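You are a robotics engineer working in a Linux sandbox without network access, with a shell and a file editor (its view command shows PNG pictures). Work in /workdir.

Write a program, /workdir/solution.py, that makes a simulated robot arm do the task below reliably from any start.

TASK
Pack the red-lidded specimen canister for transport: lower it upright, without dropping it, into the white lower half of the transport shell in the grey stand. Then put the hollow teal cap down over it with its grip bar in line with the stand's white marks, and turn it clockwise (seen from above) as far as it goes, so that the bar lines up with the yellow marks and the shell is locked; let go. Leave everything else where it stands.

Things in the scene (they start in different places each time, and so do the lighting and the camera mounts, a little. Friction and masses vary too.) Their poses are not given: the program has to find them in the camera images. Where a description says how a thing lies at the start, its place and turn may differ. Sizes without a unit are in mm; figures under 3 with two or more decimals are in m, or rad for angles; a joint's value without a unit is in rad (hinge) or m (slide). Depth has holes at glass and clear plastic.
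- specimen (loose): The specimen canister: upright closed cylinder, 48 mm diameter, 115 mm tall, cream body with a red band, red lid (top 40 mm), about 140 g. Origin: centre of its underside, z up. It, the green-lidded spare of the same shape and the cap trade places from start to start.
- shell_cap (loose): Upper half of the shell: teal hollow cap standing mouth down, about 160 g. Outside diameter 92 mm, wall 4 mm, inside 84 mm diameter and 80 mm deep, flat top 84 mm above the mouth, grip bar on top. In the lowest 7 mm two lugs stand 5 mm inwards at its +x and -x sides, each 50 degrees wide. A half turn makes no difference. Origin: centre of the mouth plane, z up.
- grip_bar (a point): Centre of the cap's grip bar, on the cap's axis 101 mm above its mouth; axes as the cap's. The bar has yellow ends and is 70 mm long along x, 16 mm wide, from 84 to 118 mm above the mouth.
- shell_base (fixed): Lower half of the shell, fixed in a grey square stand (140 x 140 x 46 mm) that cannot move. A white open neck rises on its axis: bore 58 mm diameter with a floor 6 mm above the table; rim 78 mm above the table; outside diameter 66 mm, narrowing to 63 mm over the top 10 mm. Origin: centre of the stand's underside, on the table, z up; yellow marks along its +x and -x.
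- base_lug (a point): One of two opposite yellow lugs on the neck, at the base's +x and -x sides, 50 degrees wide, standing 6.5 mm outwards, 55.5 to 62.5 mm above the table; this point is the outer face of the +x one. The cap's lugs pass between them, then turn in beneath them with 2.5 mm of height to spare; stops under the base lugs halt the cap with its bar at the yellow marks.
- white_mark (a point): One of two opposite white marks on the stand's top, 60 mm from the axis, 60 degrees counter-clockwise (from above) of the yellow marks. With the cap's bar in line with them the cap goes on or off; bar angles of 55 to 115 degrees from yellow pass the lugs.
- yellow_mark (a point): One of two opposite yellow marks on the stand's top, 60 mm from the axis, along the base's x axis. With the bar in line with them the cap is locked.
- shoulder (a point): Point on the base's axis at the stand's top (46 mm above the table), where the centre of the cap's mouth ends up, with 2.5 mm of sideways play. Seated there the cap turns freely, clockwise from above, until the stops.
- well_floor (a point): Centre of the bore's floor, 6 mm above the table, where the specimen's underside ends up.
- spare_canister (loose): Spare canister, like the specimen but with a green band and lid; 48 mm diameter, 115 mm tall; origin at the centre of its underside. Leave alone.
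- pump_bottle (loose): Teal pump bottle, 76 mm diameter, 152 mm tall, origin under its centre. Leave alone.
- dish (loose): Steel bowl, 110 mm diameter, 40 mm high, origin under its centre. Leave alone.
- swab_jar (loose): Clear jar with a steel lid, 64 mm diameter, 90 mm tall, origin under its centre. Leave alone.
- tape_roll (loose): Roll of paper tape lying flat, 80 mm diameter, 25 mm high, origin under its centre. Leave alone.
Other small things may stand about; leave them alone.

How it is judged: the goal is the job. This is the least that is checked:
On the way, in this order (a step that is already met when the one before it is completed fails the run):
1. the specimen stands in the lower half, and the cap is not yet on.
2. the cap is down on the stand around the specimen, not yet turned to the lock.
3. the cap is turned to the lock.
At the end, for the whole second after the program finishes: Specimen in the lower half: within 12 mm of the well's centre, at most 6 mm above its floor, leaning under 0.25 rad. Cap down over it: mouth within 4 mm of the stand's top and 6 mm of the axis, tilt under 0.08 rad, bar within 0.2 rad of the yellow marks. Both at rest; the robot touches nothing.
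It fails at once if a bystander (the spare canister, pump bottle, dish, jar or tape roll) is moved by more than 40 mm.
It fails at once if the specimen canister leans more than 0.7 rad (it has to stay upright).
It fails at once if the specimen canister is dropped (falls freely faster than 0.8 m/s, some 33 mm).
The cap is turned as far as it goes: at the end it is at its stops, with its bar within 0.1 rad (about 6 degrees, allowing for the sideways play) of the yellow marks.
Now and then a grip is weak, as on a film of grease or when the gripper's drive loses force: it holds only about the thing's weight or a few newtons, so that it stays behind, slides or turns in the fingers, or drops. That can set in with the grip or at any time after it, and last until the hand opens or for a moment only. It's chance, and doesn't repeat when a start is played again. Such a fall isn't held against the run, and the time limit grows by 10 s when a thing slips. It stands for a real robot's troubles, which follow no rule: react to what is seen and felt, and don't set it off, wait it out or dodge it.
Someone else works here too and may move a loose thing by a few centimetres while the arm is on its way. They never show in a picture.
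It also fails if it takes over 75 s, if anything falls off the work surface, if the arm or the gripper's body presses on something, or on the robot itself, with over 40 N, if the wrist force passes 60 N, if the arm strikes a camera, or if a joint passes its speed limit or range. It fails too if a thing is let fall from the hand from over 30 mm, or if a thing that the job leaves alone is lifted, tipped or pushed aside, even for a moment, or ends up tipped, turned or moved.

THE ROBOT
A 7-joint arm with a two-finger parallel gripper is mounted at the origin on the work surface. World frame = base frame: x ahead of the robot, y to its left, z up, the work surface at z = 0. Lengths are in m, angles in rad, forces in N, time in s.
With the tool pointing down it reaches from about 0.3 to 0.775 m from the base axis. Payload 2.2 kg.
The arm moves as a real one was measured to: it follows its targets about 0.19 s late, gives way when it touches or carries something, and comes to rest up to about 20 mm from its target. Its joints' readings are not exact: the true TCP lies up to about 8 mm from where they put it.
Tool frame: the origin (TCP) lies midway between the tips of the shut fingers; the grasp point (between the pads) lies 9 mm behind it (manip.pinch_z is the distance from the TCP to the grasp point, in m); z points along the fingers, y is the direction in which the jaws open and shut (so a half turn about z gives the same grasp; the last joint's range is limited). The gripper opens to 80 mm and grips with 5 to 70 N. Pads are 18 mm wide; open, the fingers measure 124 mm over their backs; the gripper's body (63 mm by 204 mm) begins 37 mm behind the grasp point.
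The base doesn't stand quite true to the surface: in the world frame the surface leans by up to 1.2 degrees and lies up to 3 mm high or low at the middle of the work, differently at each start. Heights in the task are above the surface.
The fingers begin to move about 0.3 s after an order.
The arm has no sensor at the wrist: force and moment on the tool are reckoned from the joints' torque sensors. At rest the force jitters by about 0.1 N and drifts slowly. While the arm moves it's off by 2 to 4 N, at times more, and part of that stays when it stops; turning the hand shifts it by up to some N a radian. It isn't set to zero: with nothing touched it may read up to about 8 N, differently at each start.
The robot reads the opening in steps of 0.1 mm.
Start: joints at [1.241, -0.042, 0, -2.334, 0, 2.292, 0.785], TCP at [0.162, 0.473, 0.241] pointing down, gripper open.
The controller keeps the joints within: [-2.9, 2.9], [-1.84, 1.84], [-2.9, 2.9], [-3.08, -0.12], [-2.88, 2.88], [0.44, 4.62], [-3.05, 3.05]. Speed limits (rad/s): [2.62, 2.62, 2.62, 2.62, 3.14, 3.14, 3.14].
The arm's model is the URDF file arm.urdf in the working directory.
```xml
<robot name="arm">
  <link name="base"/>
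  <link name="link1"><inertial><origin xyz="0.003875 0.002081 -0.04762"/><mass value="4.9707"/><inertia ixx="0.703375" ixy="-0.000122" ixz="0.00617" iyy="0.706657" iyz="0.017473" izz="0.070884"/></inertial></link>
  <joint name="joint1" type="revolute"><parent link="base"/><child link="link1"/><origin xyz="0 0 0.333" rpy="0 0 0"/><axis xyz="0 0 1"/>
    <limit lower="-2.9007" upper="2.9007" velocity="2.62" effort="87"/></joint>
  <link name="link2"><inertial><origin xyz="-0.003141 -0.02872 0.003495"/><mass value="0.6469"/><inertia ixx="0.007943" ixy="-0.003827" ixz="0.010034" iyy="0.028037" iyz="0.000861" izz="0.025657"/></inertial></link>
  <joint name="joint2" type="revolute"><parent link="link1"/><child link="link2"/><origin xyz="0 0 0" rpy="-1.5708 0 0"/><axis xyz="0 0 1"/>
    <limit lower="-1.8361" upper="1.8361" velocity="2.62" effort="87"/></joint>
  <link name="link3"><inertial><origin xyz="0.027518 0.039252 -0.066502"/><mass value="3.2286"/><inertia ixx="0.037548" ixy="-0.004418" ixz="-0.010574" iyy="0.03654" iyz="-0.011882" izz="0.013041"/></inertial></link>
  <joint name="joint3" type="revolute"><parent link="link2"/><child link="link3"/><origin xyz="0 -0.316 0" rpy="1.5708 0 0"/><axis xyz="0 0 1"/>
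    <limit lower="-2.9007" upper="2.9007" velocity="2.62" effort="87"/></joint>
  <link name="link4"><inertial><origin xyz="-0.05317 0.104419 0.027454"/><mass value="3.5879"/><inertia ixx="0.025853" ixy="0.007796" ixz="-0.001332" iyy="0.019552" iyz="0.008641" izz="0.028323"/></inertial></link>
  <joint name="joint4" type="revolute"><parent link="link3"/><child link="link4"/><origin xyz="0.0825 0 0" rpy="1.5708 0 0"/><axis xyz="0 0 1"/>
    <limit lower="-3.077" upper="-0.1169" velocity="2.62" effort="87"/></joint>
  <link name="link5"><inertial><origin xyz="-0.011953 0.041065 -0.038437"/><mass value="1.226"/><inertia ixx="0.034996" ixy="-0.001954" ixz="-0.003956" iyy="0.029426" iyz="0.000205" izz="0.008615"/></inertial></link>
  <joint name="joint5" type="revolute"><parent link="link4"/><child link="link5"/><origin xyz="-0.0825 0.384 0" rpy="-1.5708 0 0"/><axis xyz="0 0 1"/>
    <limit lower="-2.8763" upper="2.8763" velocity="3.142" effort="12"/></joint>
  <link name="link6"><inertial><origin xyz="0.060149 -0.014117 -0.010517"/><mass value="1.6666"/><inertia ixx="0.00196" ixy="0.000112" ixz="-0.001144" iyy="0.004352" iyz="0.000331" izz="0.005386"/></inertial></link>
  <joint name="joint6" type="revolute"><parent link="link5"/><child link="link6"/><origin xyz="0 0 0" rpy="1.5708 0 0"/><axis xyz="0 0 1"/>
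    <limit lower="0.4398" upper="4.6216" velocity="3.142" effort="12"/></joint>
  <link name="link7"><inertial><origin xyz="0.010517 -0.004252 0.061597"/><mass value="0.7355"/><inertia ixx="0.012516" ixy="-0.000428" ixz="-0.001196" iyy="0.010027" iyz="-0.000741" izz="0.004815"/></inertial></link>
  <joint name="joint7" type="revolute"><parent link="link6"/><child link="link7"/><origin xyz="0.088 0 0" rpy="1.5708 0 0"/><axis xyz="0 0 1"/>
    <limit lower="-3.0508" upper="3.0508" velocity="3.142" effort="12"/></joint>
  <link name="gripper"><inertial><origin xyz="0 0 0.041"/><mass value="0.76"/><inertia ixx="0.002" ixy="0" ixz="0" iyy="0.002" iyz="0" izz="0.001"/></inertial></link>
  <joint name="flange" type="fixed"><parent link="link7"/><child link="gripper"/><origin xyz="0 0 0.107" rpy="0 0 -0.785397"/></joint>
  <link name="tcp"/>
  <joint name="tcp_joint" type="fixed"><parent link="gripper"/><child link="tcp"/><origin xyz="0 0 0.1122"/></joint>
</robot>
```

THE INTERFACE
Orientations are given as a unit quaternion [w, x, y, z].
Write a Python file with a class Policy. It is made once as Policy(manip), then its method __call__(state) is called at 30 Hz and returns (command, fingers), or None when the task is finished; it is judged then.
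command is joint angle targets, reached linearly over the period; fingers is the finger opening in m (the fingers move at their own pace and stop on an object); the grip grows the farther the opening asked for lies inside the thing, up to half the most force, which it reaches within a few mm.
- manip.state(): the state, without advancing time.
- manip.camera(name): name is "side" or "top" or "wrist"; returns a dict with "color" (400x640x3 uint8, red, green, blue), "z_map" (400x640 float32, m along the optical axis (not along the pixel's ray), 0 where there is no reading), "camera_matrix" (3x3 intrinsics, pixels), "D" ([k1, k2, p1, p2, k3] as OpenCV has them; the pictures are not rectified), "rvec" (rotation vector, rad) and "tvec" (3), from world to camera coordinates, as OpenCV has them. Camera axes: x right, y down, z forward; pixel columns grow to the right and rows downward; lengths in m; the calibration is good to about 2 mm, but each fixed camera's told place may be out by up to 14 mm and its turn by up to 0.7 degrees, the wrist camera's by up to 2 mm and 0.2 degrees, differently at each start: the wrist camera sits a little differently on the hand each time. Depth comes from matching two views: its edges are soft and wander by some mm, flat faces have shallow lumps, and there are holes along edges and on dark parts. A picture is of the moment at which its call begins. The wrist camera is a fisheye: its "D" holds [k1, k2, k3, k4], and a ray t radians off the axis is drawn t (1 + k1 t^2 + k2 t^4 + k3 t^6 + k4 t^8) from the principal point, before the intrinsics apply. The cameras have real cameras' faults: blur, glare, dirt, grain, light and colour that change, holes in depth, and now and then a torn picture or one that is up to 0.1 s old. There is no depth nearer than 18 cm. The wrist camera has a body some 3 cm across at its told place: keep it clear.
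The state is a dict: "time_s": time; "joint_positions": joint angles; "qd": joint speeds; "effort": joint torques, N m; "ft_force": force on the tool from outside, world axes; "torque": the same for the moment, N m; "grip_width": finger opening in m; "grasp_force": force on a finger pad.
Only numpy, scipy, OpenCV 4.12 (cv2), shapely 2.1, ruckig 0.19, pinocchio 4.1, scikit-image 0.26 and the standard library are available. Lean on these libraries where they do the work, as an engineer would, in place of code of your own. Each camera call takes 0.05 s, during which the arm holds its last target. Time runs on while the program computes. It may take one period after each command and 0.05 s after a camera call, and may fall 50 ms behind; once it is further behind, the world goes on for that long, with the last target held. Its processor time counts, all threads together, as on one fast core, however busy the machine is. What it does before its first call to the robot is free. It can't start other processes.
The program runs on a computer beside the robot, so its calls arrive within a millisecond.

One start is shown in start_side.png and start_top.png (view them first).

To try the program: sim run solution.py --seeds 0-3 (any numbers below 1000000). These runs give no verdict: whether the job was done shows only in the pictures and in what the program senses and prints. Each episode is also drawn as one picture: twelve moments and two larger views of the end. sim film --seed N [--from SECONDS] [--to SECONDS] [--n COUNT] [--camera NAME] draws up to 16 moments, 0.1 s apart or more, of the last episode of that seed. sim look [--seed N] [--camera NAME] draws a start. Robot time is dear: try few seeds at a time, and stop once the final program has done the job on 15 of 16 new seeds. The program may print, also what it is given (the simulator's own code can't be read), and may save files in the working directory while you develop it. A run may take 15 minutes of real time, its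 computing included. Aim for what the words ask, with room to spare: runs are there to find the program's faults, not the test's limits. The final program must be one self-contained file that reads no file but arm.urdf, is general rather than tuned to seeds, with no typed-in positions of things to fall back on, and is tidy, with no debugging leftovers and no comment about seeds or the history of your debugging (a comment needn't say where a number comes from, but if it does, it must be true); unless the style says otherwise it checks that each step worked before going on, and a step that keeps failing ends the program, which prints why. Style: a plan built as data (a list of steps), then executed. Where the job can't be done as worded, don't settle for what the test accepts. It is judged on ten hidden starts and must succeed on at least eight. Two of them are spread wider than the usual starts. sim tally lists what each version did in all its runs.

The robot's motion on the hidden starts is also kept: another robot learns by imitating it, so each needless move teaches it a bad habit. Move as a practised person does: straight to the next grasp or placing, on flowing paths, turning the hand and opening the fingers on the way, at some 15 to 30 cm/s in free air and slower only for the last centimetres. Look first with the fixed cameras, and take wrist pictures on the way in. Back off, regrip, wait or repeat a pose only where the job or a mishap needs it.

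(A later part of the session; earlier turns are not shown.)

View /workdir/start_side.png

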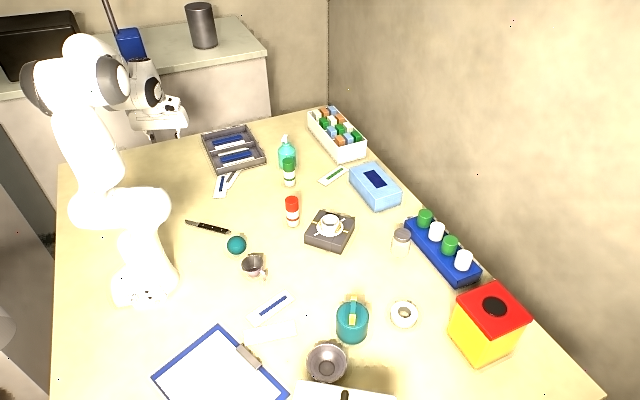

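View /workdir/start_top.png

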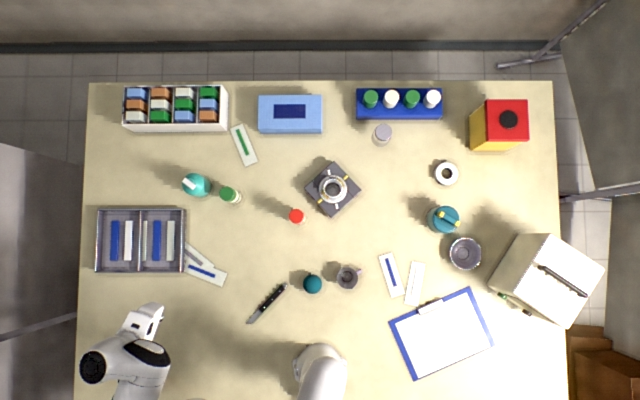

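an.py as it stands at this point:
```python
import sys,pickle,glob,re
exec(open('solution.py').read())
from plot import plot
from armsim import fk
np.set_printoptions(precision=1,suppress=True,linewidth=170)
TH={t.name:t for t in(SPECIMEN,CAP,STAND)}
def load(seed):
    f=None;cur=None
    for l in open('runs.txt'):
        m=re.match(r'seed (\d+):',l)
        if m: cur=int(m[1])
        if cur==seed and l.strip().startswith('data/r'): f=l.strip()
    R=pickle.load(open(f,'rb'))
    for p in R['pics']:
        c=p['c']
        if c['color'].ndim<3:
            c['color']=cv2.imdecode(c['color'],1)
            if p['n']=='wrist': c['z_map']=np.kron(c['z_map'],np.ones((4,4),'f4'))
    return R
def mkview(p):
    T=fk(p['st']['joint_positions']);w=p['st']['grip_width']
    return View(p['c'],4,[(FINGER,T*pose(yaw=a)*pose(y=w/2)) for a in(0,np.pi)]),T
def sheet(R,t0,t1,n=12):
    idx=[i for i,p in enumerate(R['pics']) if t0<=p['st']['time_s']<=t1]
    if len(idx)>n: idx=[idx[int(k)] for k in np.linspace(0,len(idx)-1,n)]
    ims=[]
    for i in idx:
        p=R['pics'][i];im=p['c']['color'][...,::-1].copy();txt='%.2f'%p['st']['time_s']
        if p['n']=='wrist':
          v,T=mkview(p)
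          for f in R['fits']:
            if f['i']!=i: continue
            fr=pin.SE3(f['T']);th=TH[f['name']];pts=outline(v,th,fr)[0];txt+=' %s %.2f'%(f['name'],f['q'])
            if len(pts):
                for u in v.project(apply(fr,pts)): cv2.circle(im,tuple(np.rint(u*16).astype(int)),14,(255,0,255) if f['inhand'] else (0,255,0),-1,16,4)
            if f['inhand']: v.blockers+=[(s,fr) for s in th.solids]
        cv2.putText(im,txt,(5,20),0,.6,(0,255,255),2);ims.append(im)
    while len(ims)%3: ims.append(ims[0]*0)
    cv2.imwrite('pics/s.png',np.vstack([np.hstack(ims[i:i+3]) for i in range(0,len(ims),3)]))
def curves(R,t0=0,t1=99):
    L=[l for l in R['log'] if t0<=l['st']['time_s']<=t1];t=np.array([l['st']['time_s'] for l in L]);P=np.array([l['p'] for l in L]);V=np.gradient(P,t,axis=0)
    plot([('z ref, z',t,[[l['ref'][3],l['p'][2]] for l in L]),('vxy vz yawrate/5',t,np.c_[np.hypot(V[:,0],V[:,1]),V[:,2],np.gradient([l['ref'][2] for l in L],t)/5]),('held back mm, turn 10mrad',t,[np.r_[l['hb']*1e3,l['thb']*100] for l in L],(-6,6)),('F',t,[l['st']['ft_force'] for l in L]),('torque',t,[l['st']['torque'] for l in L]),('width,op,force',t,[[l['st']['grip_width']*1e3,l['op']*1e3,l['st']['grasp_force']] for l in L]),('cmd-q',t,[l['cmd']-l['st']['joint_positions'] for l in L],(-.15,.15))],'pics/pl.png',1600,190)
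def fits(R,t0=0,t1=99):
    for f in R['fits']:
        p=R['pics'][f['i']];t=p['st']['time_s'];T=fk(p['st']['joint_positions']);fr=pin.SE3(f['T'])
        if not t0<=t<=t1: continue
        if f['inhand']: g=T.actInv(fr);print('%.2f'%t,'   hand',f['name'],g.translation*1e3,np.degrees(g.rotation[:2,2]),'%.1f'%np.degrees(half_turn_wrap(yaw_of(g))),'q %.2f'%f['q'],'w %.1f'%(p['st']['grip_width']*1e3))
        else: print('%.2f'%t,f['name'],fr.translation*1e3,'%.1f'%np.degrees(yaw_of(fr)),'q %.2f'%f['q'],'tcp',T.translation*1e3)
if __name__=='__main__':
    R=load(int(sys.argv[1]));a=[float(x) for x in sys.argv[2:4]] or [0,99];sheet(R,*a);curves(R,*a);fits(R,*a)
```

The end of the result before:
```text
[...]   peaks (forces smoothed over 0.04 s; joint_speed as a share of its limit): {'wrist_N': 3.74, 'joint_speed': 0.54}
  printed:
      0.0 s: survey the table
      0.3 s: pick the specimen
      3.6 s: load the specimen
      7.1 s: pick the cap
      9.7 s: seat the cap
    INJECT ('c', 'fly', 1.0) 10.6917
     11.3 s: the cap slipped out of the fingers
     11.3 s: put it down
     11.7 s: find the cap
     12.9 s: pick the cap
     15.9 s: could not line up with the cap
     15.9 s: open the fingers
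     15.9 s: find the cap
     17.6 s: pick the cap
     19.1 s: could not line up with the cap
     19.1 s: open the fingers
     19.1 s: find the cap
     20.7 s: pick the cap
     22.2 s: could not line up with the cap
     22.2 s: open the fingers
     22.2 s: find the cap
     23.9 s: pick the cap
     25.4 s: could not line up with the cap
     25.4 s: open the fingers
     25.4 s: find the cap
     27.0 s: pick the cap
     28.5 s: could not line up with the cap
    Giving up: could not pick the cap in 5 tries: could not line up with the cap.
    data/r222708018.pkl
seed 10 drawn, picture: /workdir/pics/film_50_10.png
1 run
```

```bash
cd /workdir; python3 an.py 19 12.5 16.2 | cut -c1-110; python3 an.py 17 4.2 7.9; cp pics/s.png pics/s1.png; python3 an.py 10 10.9 19
```

View /workdir/pics/s1.png

View /workdir/pics/s.png

```text
12.51    hand cap [ 0.2 -0.2 96.5] [-0.3 -0.2] 0.5 q 0.62 w 15.8
12.76    hand cap [-0.5 -0.2 96.8] [-0.1 -0.2] 0.2 q 0.60 w 16.0
12.76 stand [582.6  11.    4.1] 134.4 q 1.00 tcp [578.5   9.8 146. ]
13.01    hand cap [-0.4 -0.4 96.6] [-0.1 -0.2] 0.4 q 0.58 w 16.0
13.01 stand [582.6  11.1   3.9] 134.2 q 1.00 tcp [578.4   9.8 146.1]
13.26    hand cap [-0.6 -0.3 97. ] [-0.1 -0.3] -0.5 q 0.34 w 16.0
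13.26    hand cap [-0.4 -0.2 96.9] [-0.  -0.3] -0.1 q 0.36 w 16.0
13.26    hand cap [-0.5 -0.3 97.5] [-0.1 -0.3] 0.1 q 0.35 w 16.0
13.26 stand [582.7  11.4   4. ] 134.1 q 1.00 tcp [578.7  10.7 147.2]
13.51    hand cap [-1.1 -0.3 97. ] [-0.  -0.3] -0.2 q 0.35 w 16.0
13.51    hand cap [-1.4 -0.3 97.3] [-0.1 -0.3] 0.2 q 0.35 w 16.0
13.51    hand cap [ -2.1   0.3 102.1] [-0.  -0.2] -0.2 q 0.25 w 16.0
13.51 stand [582.9  11.7   4.3] 134.1 q 1.00 tcp [578.6  10.6 147.2]
13.76    hand cap [-1.6 -0.1 97.5] [-0.1 -0.3] 0.2 q 0.37 w 16.0
13.76    hand cap [-1.6 -0.1 97.5] [-0.  -0.3] -0.0 q 0.38 w 16.0
13.76    hand cap [-1.9  0.1 98.6] [ 0.  -0.2] 0.4 q 0.40 w 16.0
13.76 stand [583.1  12.    4.6] 134.1 q 1.00 tcp [578.6  10.6 147.2]
14.68    hand cap [-1.   0.2 97.4] [-0.2 -0.4] -0.1 q 0.43 w 16.0
14.68 stand [583.4  12.2   4.2] 134.5 q 1.00 tcp [578.4  11.2 147.1]
15.16 cap [580.   11.7  50.8] -43.1 q 0.46 tcp [577.3  11.2 146.5]
15.16 cap [580.   11.7  50.6] -43.8 q 0.44 tcp [577.3  11.2 146.5]
15.16 cap [579.9  12.2  49.7] 147.4 q 0.79 tcp [577.3  11.2 146.5]
15.16 stand [583.4  12.2   4.2] 134.5 q 1.00 tcp [577.3  11.2 146.5]
15.41 cap [580.1  12.7  48.6] -33.1 q 0.73 tcp [578.   11.1 153.8]
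15.41 stand [583.7  12.    4.5] 134.5 q 1.00 tcp [578.   11.1 153.8]
15.66 cap [580.5  12.3  47.5] -33.1 q 0.83 tcp [578.8  11.2 191.4]
15.66 stand [583.9  11.3   4.3] 134.6 q 1.00 tcp [578.8  11.2 191.4]
15.91 cap [580.9  11.5  49.5] -33.6 q 0.89 tcp [577.9  11.2 206.1]
15.91 stand [584.2  11.    4. ] 134.5 q 1.00 tcp [577.9  11.2 206.1]
16.02 cap [581.   11.5  49.4] -33.6 q 0.87 tcp [577.9  11.2 206.1]
16.02 cap [581.   11.4  49.5] -33.6 q 0.87 tcp [577.9  11.2 206.1]
16.02 cap [581.   11.3  49.5] 146.4 q 0.89 tcp [577.9  11.2 206.1]
16.18 cap [580.9  11.5  49.3] -33.6 q 0.86 tcp [577.9  11.1 206.1]
16.18 cap [580.9  11.5  49.3] -33.6 q 0.85 tcp [577.9  11.1 206.1]
16.18 cap [580.9  11.5  49.3] 146.4 q 0.84 tcp [577.9  11.1 206.1]
4.33 specimen [ 415.8 -354.     0.3] -1.5 q 0.82 tcp [ 413.5 -354.7  116.1]
5.17    hand specimen [ 1.4  0.2 87.8] [0.1 0. ] 68.9 q 0.75 w 47.4
5.42    hand specimen [ 1.1  0.3 96.4] [0.1 0. ] 68.9 q 0.72 w 47.9
5.58    hand specimen [ -1.5  -0.2 123.4] [0.1 0. ] 68.9 q 0.80 w 40.5
6.26 specimen [ 416.5 -355.     0. ] -2.6 q 0.92 tcp [ 415.1 -352.1  165.6]
6.26 specimen [ 416.5 -355.     0.2] -1.3 q 0.92 tcp [ 415.1 -352.1  165.6]
6.41 specimen [ 416.4 -355.     0.1] -3.9 q 0.90 tcp [ 415.  -352.1  165.7]
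6.41 specimen [ 416.4 -355.     0.2] 1.7 q 0.90 tcp [ 415.  -352.1  165.7]
6.56 specimen [ 416.5 -354.7    0.3] -3.7 q 0.89 tcp [ 413.9 -354.1  159.1]
6.71 specimen [ 416.4 -354.7    0.4] -2.6 q 0.90 tcp [ 413.9 -354.8  142.6]
6.86 specimen [ 416.3 -354.1    0.5] -5.9 q 0.84 tcp [ 414.3 -354.2  122.2]
7.71    hand specimen [ 0.8  0.3 88.1] [ 0.1 -0. ] 71.2 q 0.74 w 47.4
11.03    hand cap [ 1.   0.1 96.9] [-0.  -0.1] -1.0 q 0.73 w 16.0
11.03 stand [600.1 -64.5   3.1] 144.7 q 0.88 tcp [513.6  21.6 253.4]
11.18    hand cap [-0.  -2.7 96.5] [-0.   0.1] -0.5 q 0.23 w 16.0
11.18    hand cap [ -1.9  -2.6 103. ] [ 0.  -0.1] -1.4 q 0.19 w 16.0
11.18    hand cap [  2.3  -2.5 124.3] [-0.1 -0.1] -1.3 q 0.17 w 16.0
11.18 stand [599.  -64.9   2.8] 144.2 q 0.94 tcp [530.1   5.6 256. ]
11.93 cap [558.9  -4.    6. ] 55.2 q 0.12 tcp [578.1 -44.3 255. ]
12.01 cap [558.5  -3.7   6.1] 54.0 q 0.13 tcp [578.1 -44.3 255.7]
12.69 cap [558.4  -4.2   6. ] 55.6 q 0.11 tcp [577.1 -44.2 285.3]
12.78 cap [558.8  -4.1   5.9] 56.4 q 0.09 tcp [577.2 -44.2 284.4]
13.88 cap [271.2 180.5   3.4] 141.0 q 0.26 tcp [406.6  83.6 272. ]
13.88 cap [278.5 177.2   6.5] 47.7 q 0.19 tcp [406.6  83.6 272. ]
13.88 cap [274.4 178.6   6.6] 141.5 q 0.24 tcp [406.6  83.6 272. ]
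14.03 cap [272.4 183.3   3.8] 142.5 q 0.28 tcp [372.8 107.1 251.4]
14.03 cap [276.  182.1   7.5] 50.5 q 0.20 tcp [372.8 107.1 251.4]
14.03 cap [275.8 181.6   7.7] 143.3 q 0.30 tcp [372.8 107.1 251.4]
14.18 cap [272.4 184.9   4.3] 140.7 q 0.26 tcp [340.  130.4 228.5]
14.18 cap [276.8 183.5   8.6] 39.7 q 0.22 tcp [340.  130.4 228.5]
14.18 cap [275.  183.2   7.9] 141.2 q 0.25 tcp [340.  130.4 228.5]
14.32 cap [270.6 185.2   3.7] 140.9 q 0.18 tcp [307.9 154.  204. ]
14.32 cap [277.2 183.   10. ] 39.1 q 0.19 tcp [307.9 154.  204. ]
14.32 cap [274.2 181.1   9.1] 141.1 q 0.17 tcp [307.9 154.  204. ]
14.47 cap [270.2 187.3   4.7] 141.1 q 0.14 tcp [285.8 173.6 179. ]
14.47 cap [282.5 180.9   8.9] 22.6 q 0.08 tcp [285.8 173.6 179. ]
14.47 cap [274.6 183.4   9.4] 139.2 q 0.15 tcp [285.8 173.6 179. ]
14.62 cap [270.5 187.3   4.1] 141.5 q 0.12 tcp [277.9 181.1 154.8]
14.62 cap [277.3 186.9  11.9] -2.2 q 0.11 tcp [277.9 181.1 154.8]
14.62 cap [274.9 185.8  10.6] 141.7 q 0.12 tcp [277.9 181.1 154.8]
14.78 cap [270.4 188.5   4.8] 141.0 q 0.12 tcp [276.7 182.4 139.7]
14.78 cap [274.5 185.7  11.5] 2.7 q 0.10 tcp [276.7 182.4 139.7]
14.78 cap [274.7 185.3  11. ] 143.2 q 0.12 tcp [276.7 182.4 139.7]
14.93 cap [270.9 188.2   5.5] 141.4 q 0.13 tcp [275.2 183.1 138. ]
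14.93 cap [279.  177.8   8.5] 7.4 q 0.06 tcp [275.2 183.1 138. ]
14.93 cap [274.2 181.7  11.1] 144.0 q 0.10 tcp [275.2 183.1 138. ]
15.07 cap [270.2 188.4   5. ] 144.2 q 0.15 tcp [275.1 181.8 138.7]
15.07 cap [280.5 177.9   9.1] 2.6 q 0.05 tcp [275.1 181.8 138.7]
15.07 cap [273.8 179.6   9.6] 158.8 q 0.05 tcp [275.1 181.8 138.7]
15.22 cap [270.6 188.1   5.5] 141.4 q 0.13 tcp [274.7 182.1 137.5]
15.22 cap [278.7 178.7   8.8] 4.3 q 0.05 tcp [274.7 182.1 137.5]
15.22 cap [274.4 181.7  11.8] 143.5 q 0.12 tcp [274.7 182.1 137.5]
15.38 cap [270.1 188.4   4.9] 140.7 q 0.15 tcp [274.6 182.3 137. ]
15.38 cap [277.9 180.    8.3] 3.2 q 0.05 tcp [274.6 182.3 137. ]
15.38 cap [274.5 181.5  11.9] 142.3 q 0.11 tcp [274.6 182.3 137. ]
15.53 cap [270.3 188.6   5. ] 141.1 q 0.14 tcp [275.  182.5 137.8]
15.53 cap [278.2 178.3   8.7] 8.7 q 0.05 tcp [275.  182.5 137.8]
15.53 cap [274.4 179.7   9.8] 159.2 q 0.07 tcp [275.  182.5 137.8]
15.68 cap [271.3 187.1   6.1] 140.7 q 0.12 tcp [275.  182.5 137.8]
15.68 cap [274.6 185.1  11.5] 3.0 q 0.08 tcp [275.  182.5 137.8]
15.68 cap [274.7 184.5  11. ] 141.7 q 0.13 tcp [275.  182.5 137.8]
15.82 cap [270.4 188.4   4.9] 142.2 q 0.13 tcp [275.  182.3 137.6]
15.82 cap [274.9 186.5  10.3] 4.8 q 0.10 tcp [275.  182.3 137.6]
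15.82 cap [274.7 184.5  11.1] 140.6 q 0.13 tcp [275.  182.3 137.6]
15.97 cap [273.6 185.1   9.8] 141.1 q 0.14 tcp [275.  182.3 137.6]
15.97 cap [274.9 186.3  10.2] -5.6 q 0.09 tcp [275.  182.3 137.6]
15.97 cap [274.5 184.1  11.1] 139.7 q 0.13 tcp [275.  182.3 137.6]
16.06 cap [273.  186.8   8.4] 138.2 q 0.14 tcp [275.  182.3 137.6]
16.06 cap [275.8 186.2  10.4] 5.2 q 0.08 tcp [275.  182.3 137.6]
16.06 cap [274.2 185.   10.4] 140.6 q 0.12 tcp [275.  182.3 137.6]
17.38 cap [276.6 179.9   8.7] 140.9 q 0.23 tcp [274.5 182.  287.9]
17.38 cap [276.2 179.8   8.9] 147.6 q 0.22 tcp [274.5 182.  287.9]
17.38 cap [277.6 178.5   9. ] 140.6 q 0.21 tcp [274.5 182.  287.9]
17.46 cap [275.9 179.8   8.5] 141.5 q 0.21 tcp [274.9 182.3 287.4]
17.46 cap [276.2 179.8   9.1] 145.8 q 0.21 tcp [274.9 182.3 287.4]
17.46 cap [277.8 178.3   8.5] 141.1 q 0.28 tcp [274.9 182.3 287.4]
17.62 cap [277.6 178.2   8.5] 129.2 q 0.27 tcp [275.5 182.7 287.9]
17.62 cap [277.9 180.    9.3] 51.4 q 0.25 tcp [275.5 182.7 287.9]
17.62 cap [278.3 177.9   9.6] 127.7 q 0.26 tcp [275.5 182.7 287.9]
17.77 cap [277.4 178.4   8.3] 129.1 q 0.24 tcp [276.7 180.2 280.5]
17.77 cap [277.6 178.7   9.3] 50.5 q 0.26 tcp [276.7 180.2 280.5]
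17.77 cap [278.1 178.1   9.5] 127.5 q 0.25 tcp [276.7 180.2 280.5]
17.93 cap [276.6 179.2   8.4] 129.0 q 0.25 tcp [277.3 176.6 254.8]
17.93 cap [278.4 183.    8.9] 51.7 q 0.24 tcp [277.3 176.6 254.8]
17.93 cap [278.  182.8   8.4] 127.8 q 0.24 tcp [277.3 176.6 254.8]
18.07 cap [275.9 180.1   8.4] 129.1 q 0.20 tcp [277.9 174.9 228.3]
18.07 cap [275.9 180.5   8.4] 140.2 q 0.14 tcp [277.9 174.9 228.3]
18.07 cap [276.3 180.8   8.4] 128.9 q 0.19 tcp [277.9 174.9 228.3]
18.23 cap [274.5 181.    7.9] 125.0 q 0.17 tcp [277.5 173.7 202.5]
18.23 cap [274.7 182.5   8.5] 136.6 q 0.12 tcp [277.5 173.7 202.5]
18.23 cap [275.  182.7   7.7] 129.5 q 0.12 tcp [277.5 173.7 202.5]
18.38 cap [272.8 178.3   8. ] 128.2 q 0.20 tcp [276.  174.1 175.5]
18.38 cap [275.5 184.5  11.7] 8.6 q 0.18 tcp [276.  174.1 175.5]
18.38 cap [273.5 178.2   9.3] 130.5 q 0.18 tcp [276.  174.1 175.5]
18.52 cap [273.  179.5   9.5] 129.7 q 0.18 tcp [275.5 174.7 152.4]
18.52 cap [271.2 186.9   8.4] 3.6 q 0.19 tcp [275.5 174.7 152.4]
18.52 cap [273.3 185.8   7.5] 133.8 q 0.16 tcp [275.5 174.7 152.4]
18.68 cap [274.7 177.1  11.3] 128.9 q 0.10 tcp [275.4 174.8 142.9]
18.68 cap [281.9 180.4   8.3] 2.6 q 0.06 tcp [275.4 174.8 142.9]
18.68 cap [275.1 177.6  12.7] 128.6 q 0.10 tcp [275.4 174.8 142.9]
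18.82 cap [274.2 177.5  10.9] 127.5 q 0.12 tcp [275.  174.5 143.5]
18.82 cap [271.3 185.6   9.2] -2.1 q 0.14 tcp [275.  174.5 143.5]
18.82 cap [273.1 185.3   7.6] 129.0 q 0.16 tcp [275.  174.5 143.5]
18.98 cap [273.7 178.3  10.3] 129.6 q 0.14 tcp [274.5 174.3 143. ]
18.98 cap [278.1 182.4   8.5] 4.6 q 0.09 tcp [274.5 174.3 143. ]
18.98 cap [275.7 176.6  13.6] 133.9 q 0.11 tcp [274.5 174.3 143. ]
```

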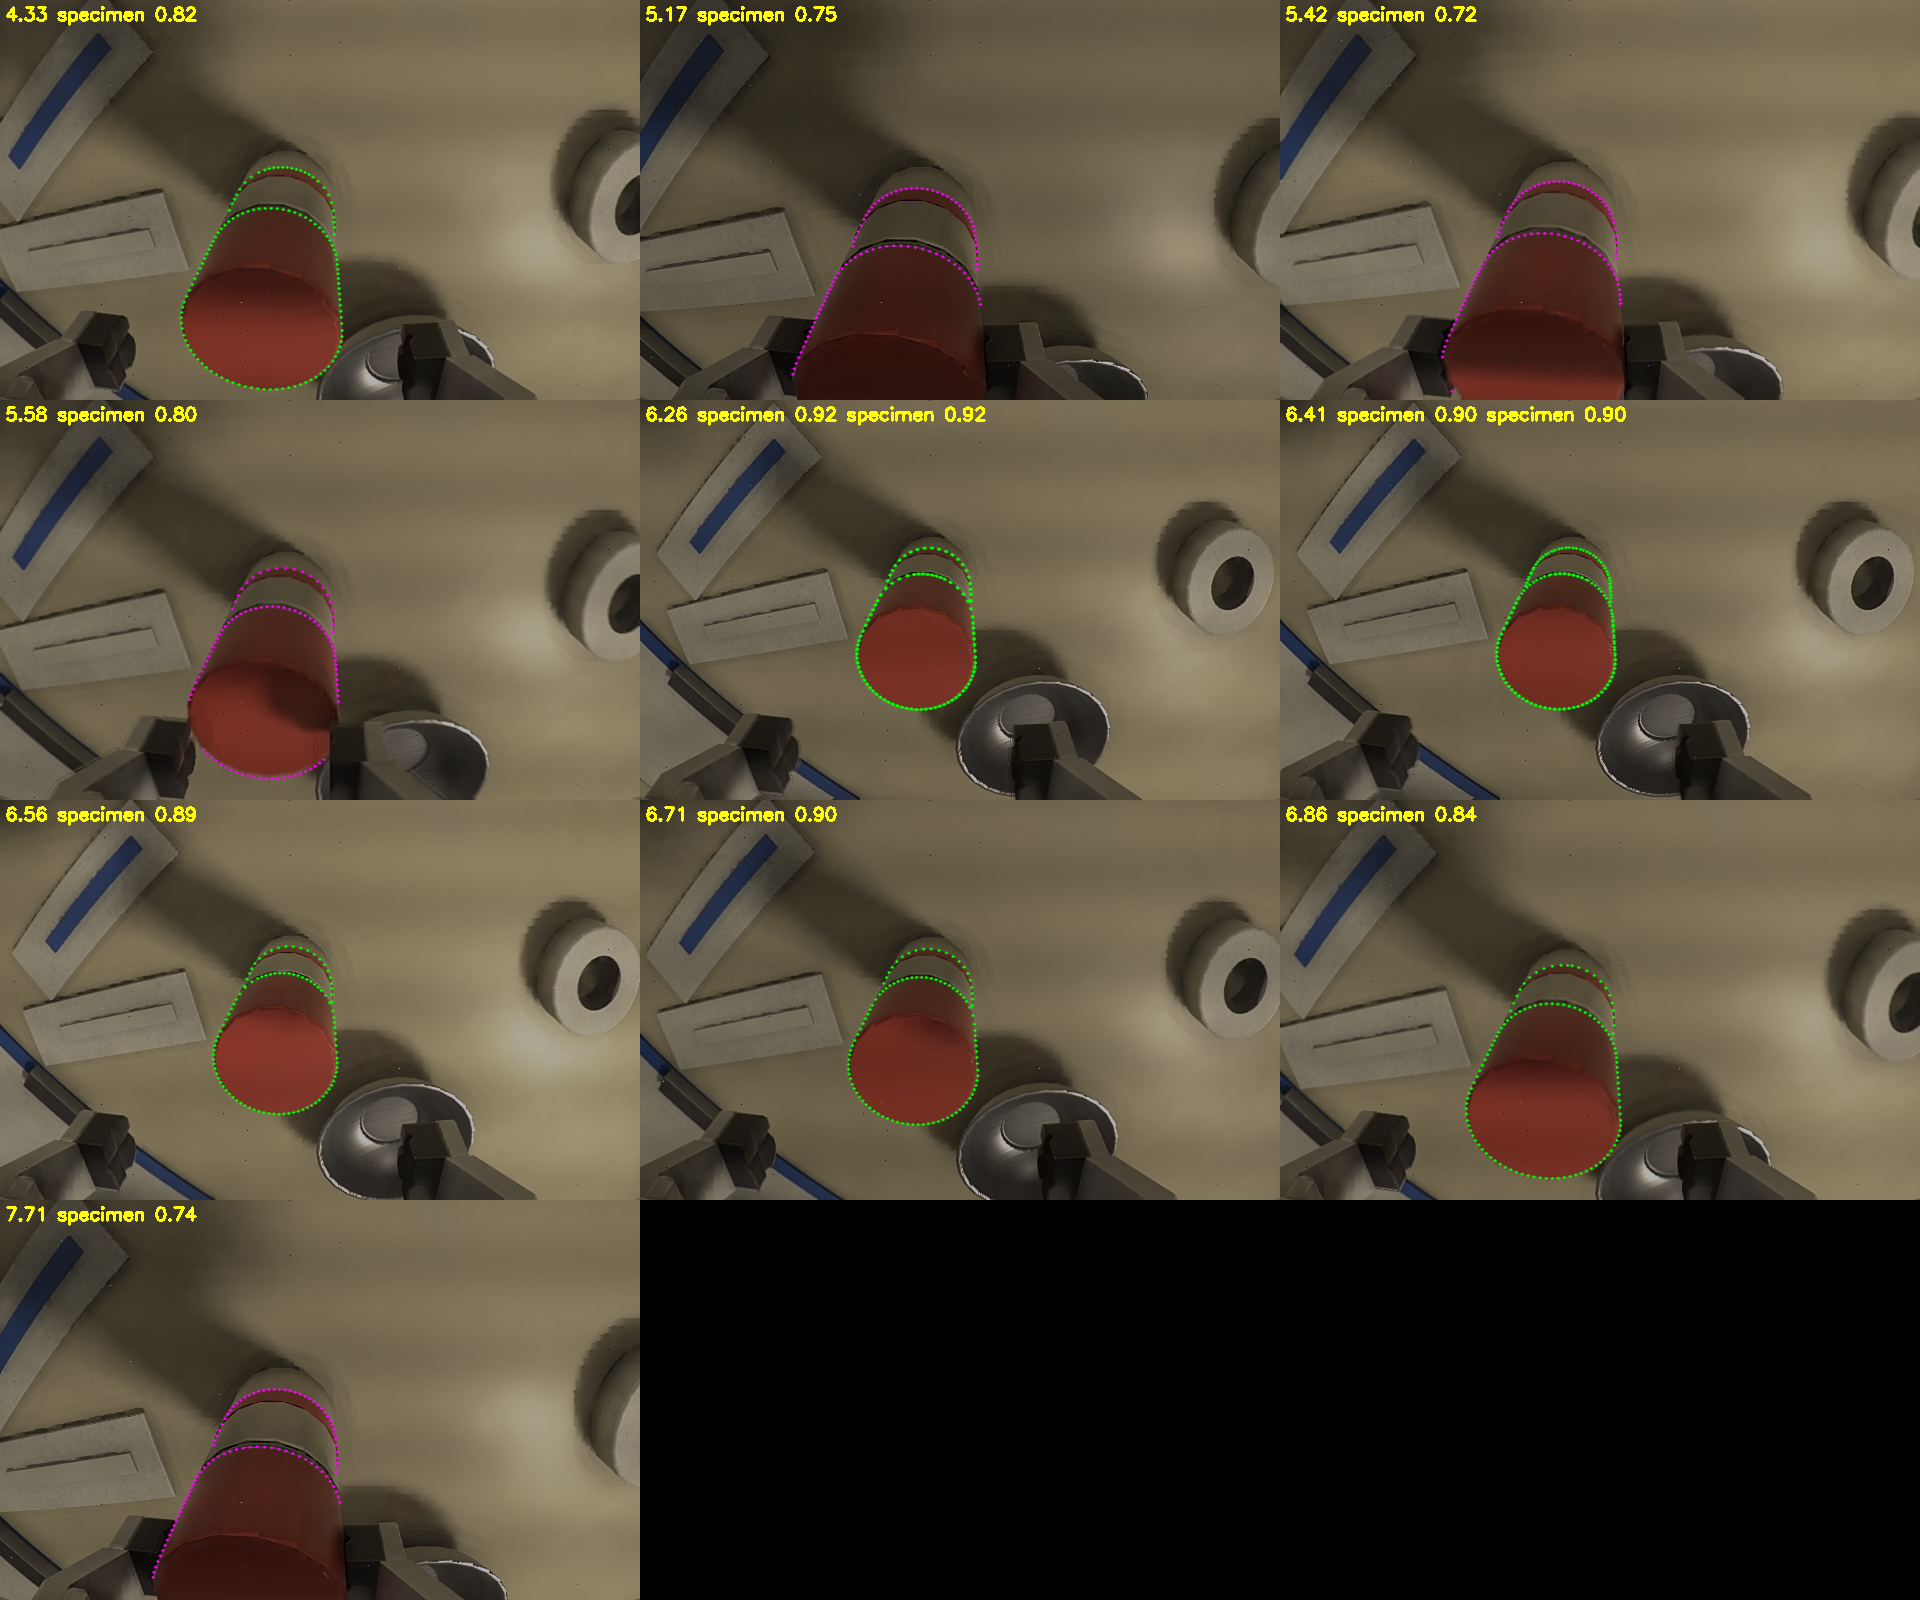

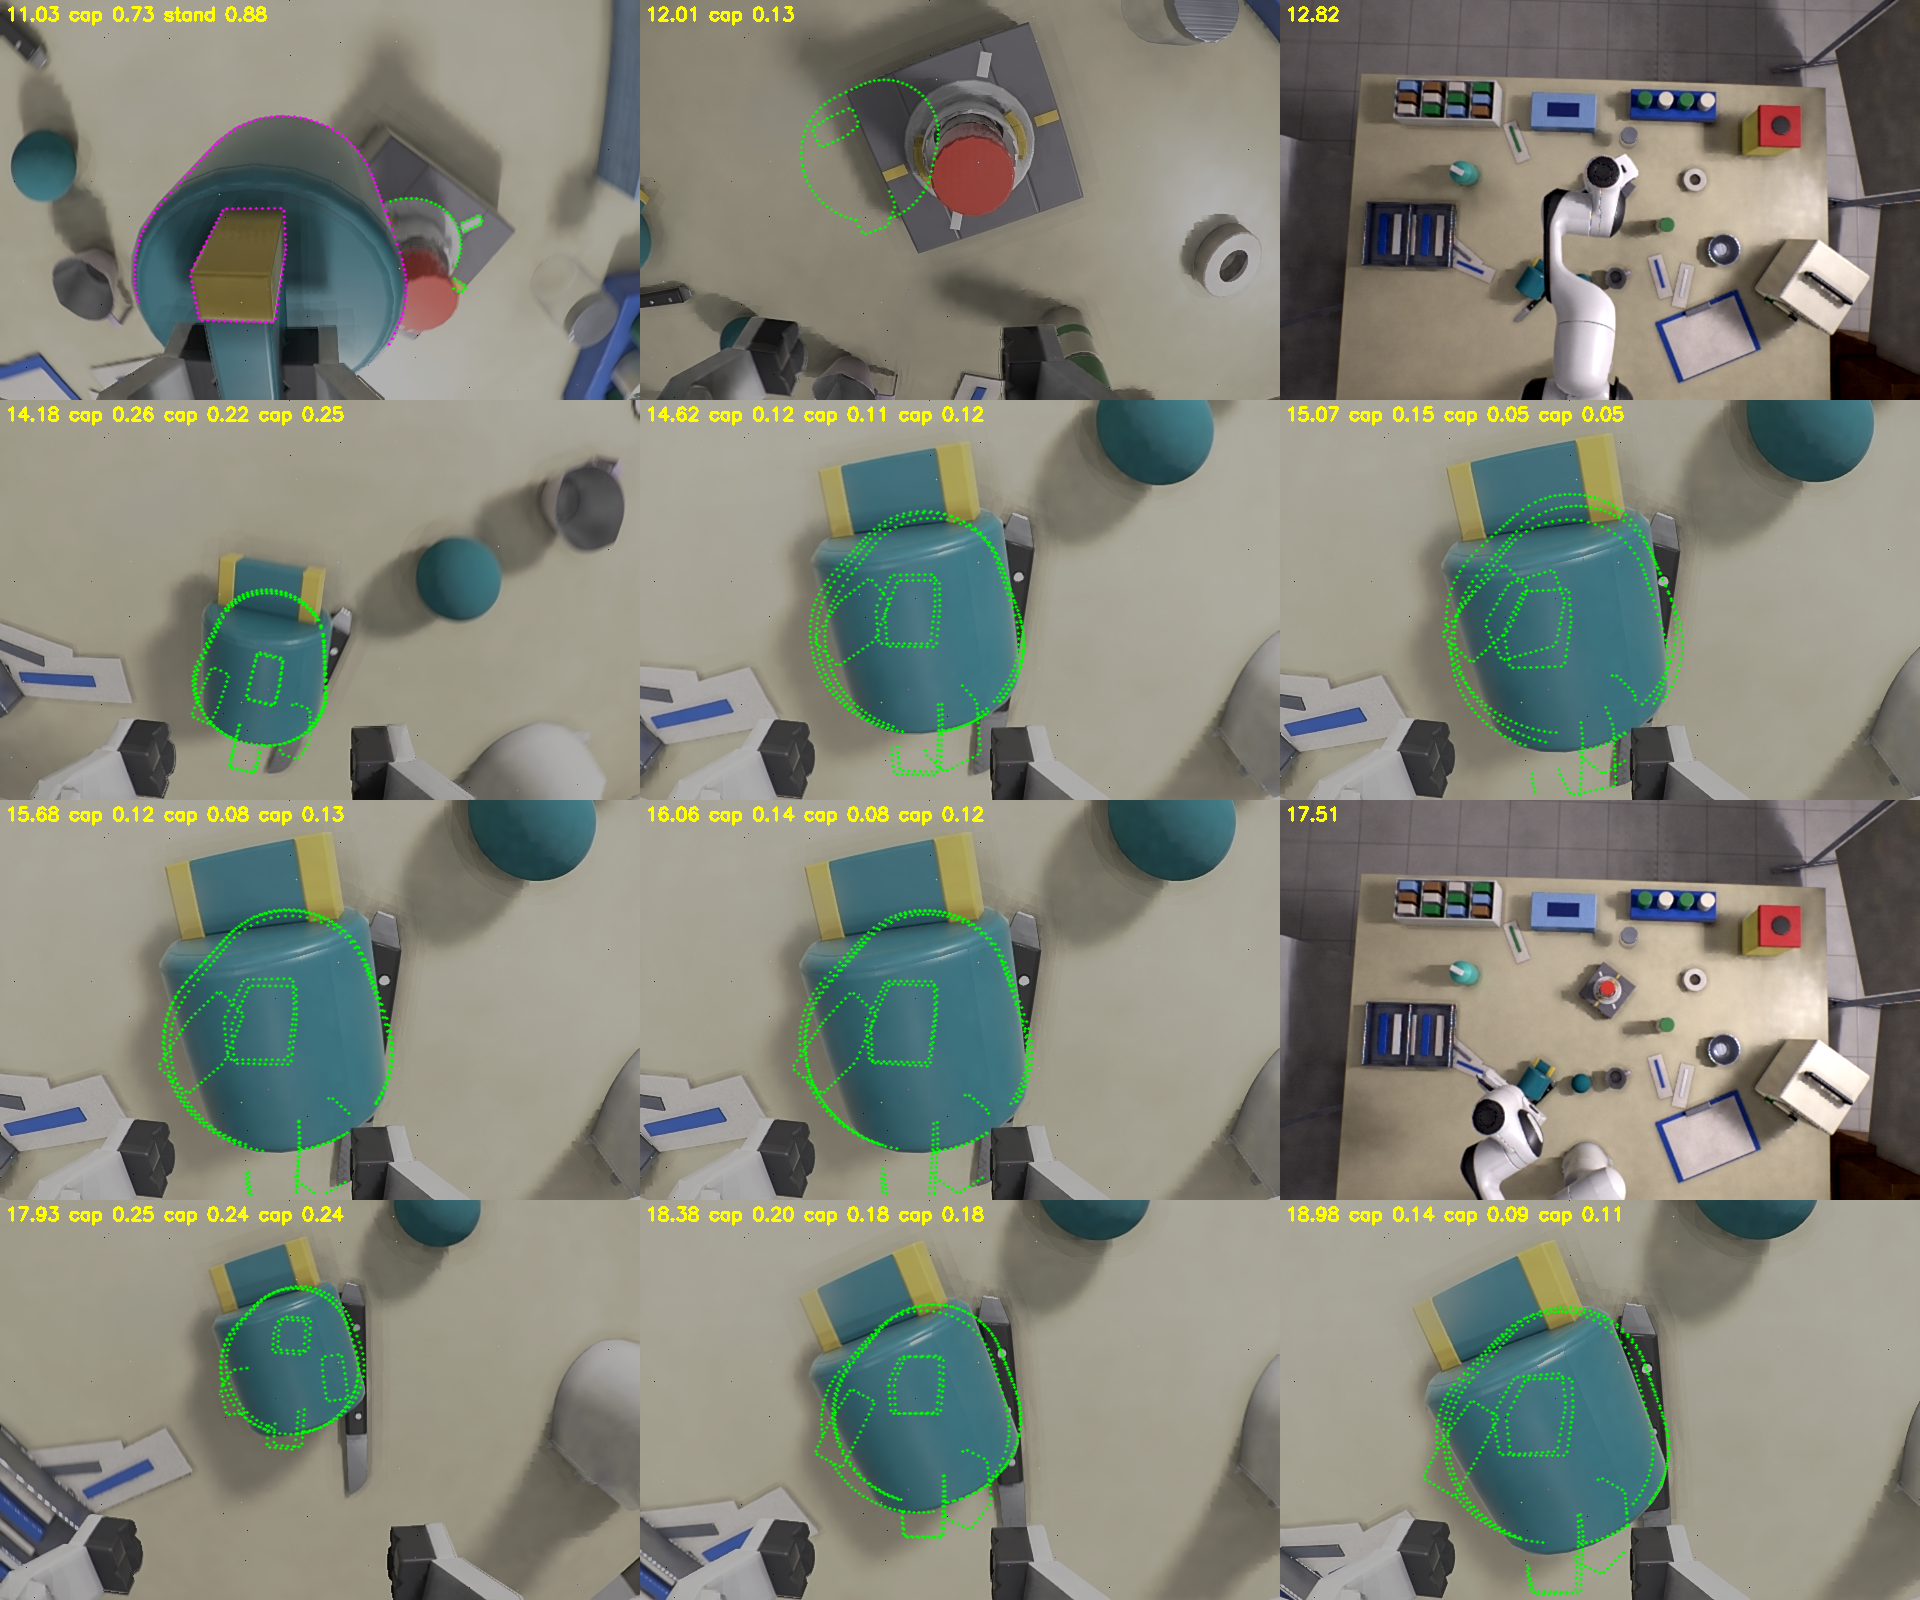

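```bash
cd /workdir; python3 - <<'E'
exec(open('an.py').read().split("if __name__")[0])
for s,t in ((2,2.2),(3,3.0),(8,2.2),(9,1.9),(13,1.5),(16,2.0),(18,3.5)):
    L=load(s)['log'];l=min(L,key=lambda l:abs(l['st']['time_s']-t));e=[x for x in L if x['grip'] is not None][0]
    print(s,(l['p']-e['p'])*1e3,np.linalg.norm(l['p']-e['p']).round(3))
R=load(17);v=View(R['pics'][0]['c'],1);h=v.heights(v.table());print('cooler',np.nanpercentile(h[250:310,510:580],[50,95])*1e3,'bin',np.nanpercentile(h[105:135,485:520],[50,95])*1e3)
ims=[]
for s in (15,8,5,1,17,18):
    R=load(s);im=np.zeros((400,640,3),'u1');C=R['clutter'];U=lambda p:(int(320-p[1]*480),int(420-p[0]*480))
    for p in C[np.argsort(C[:,2])]: cv2.circle(im,U(p),1,cv2.applyColorMap(np.uint8([[min(p[2]/.16*255,255)]]),cv2.COLORMAP_TURBO)[0,0].tolist(),-1)
    L=R['log'];cv2.polylines(im,[np.array([U(l['p']) for l in L])],0,(200,200,200))
    for a,b in zip(L,L[1:]):
        if (a['grip'] is None)!=(b['grip'] is None):
            T=fk(b['st']['joint_positions'])
            for hx,hy,cx in((.032,.102,0),(.011,.062,0),(.015,.015,.08)): cv2.polylines(im,[np.array([U(T.act(np.array([cx+i*hx,j*hy+cx*.2,0]))) for i,j in((1,1),(1,-1),(-1,-1),(-1,1))])],1,(255,255,255))
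    cv2.putText(im,str(s),(5,390),0,.7,(255,255,255));ims.append(im)
cv2.imwrite('pics/s.png',np.vstack([np.hstack(ims[:3]),np.hstack(ims[3:])]))
E
```

View /workdir/pics/s.png

```text
2 [-52.2  29.9 109.2] 0.125
3 [-72.6 135.9 148.5] 0.214
8 [-32.9   2.   95.5] 0.101
9 [-26.9  41.8 109.9] 0.121
13 [-82.6 132.4 144.1] 0.212
16 [-117.5  130.5  143.1] 0.227
18 [-49.6  49.5 107.3] 0.128
cooler [197.6 218.4] bin [168.2 175.6]
```

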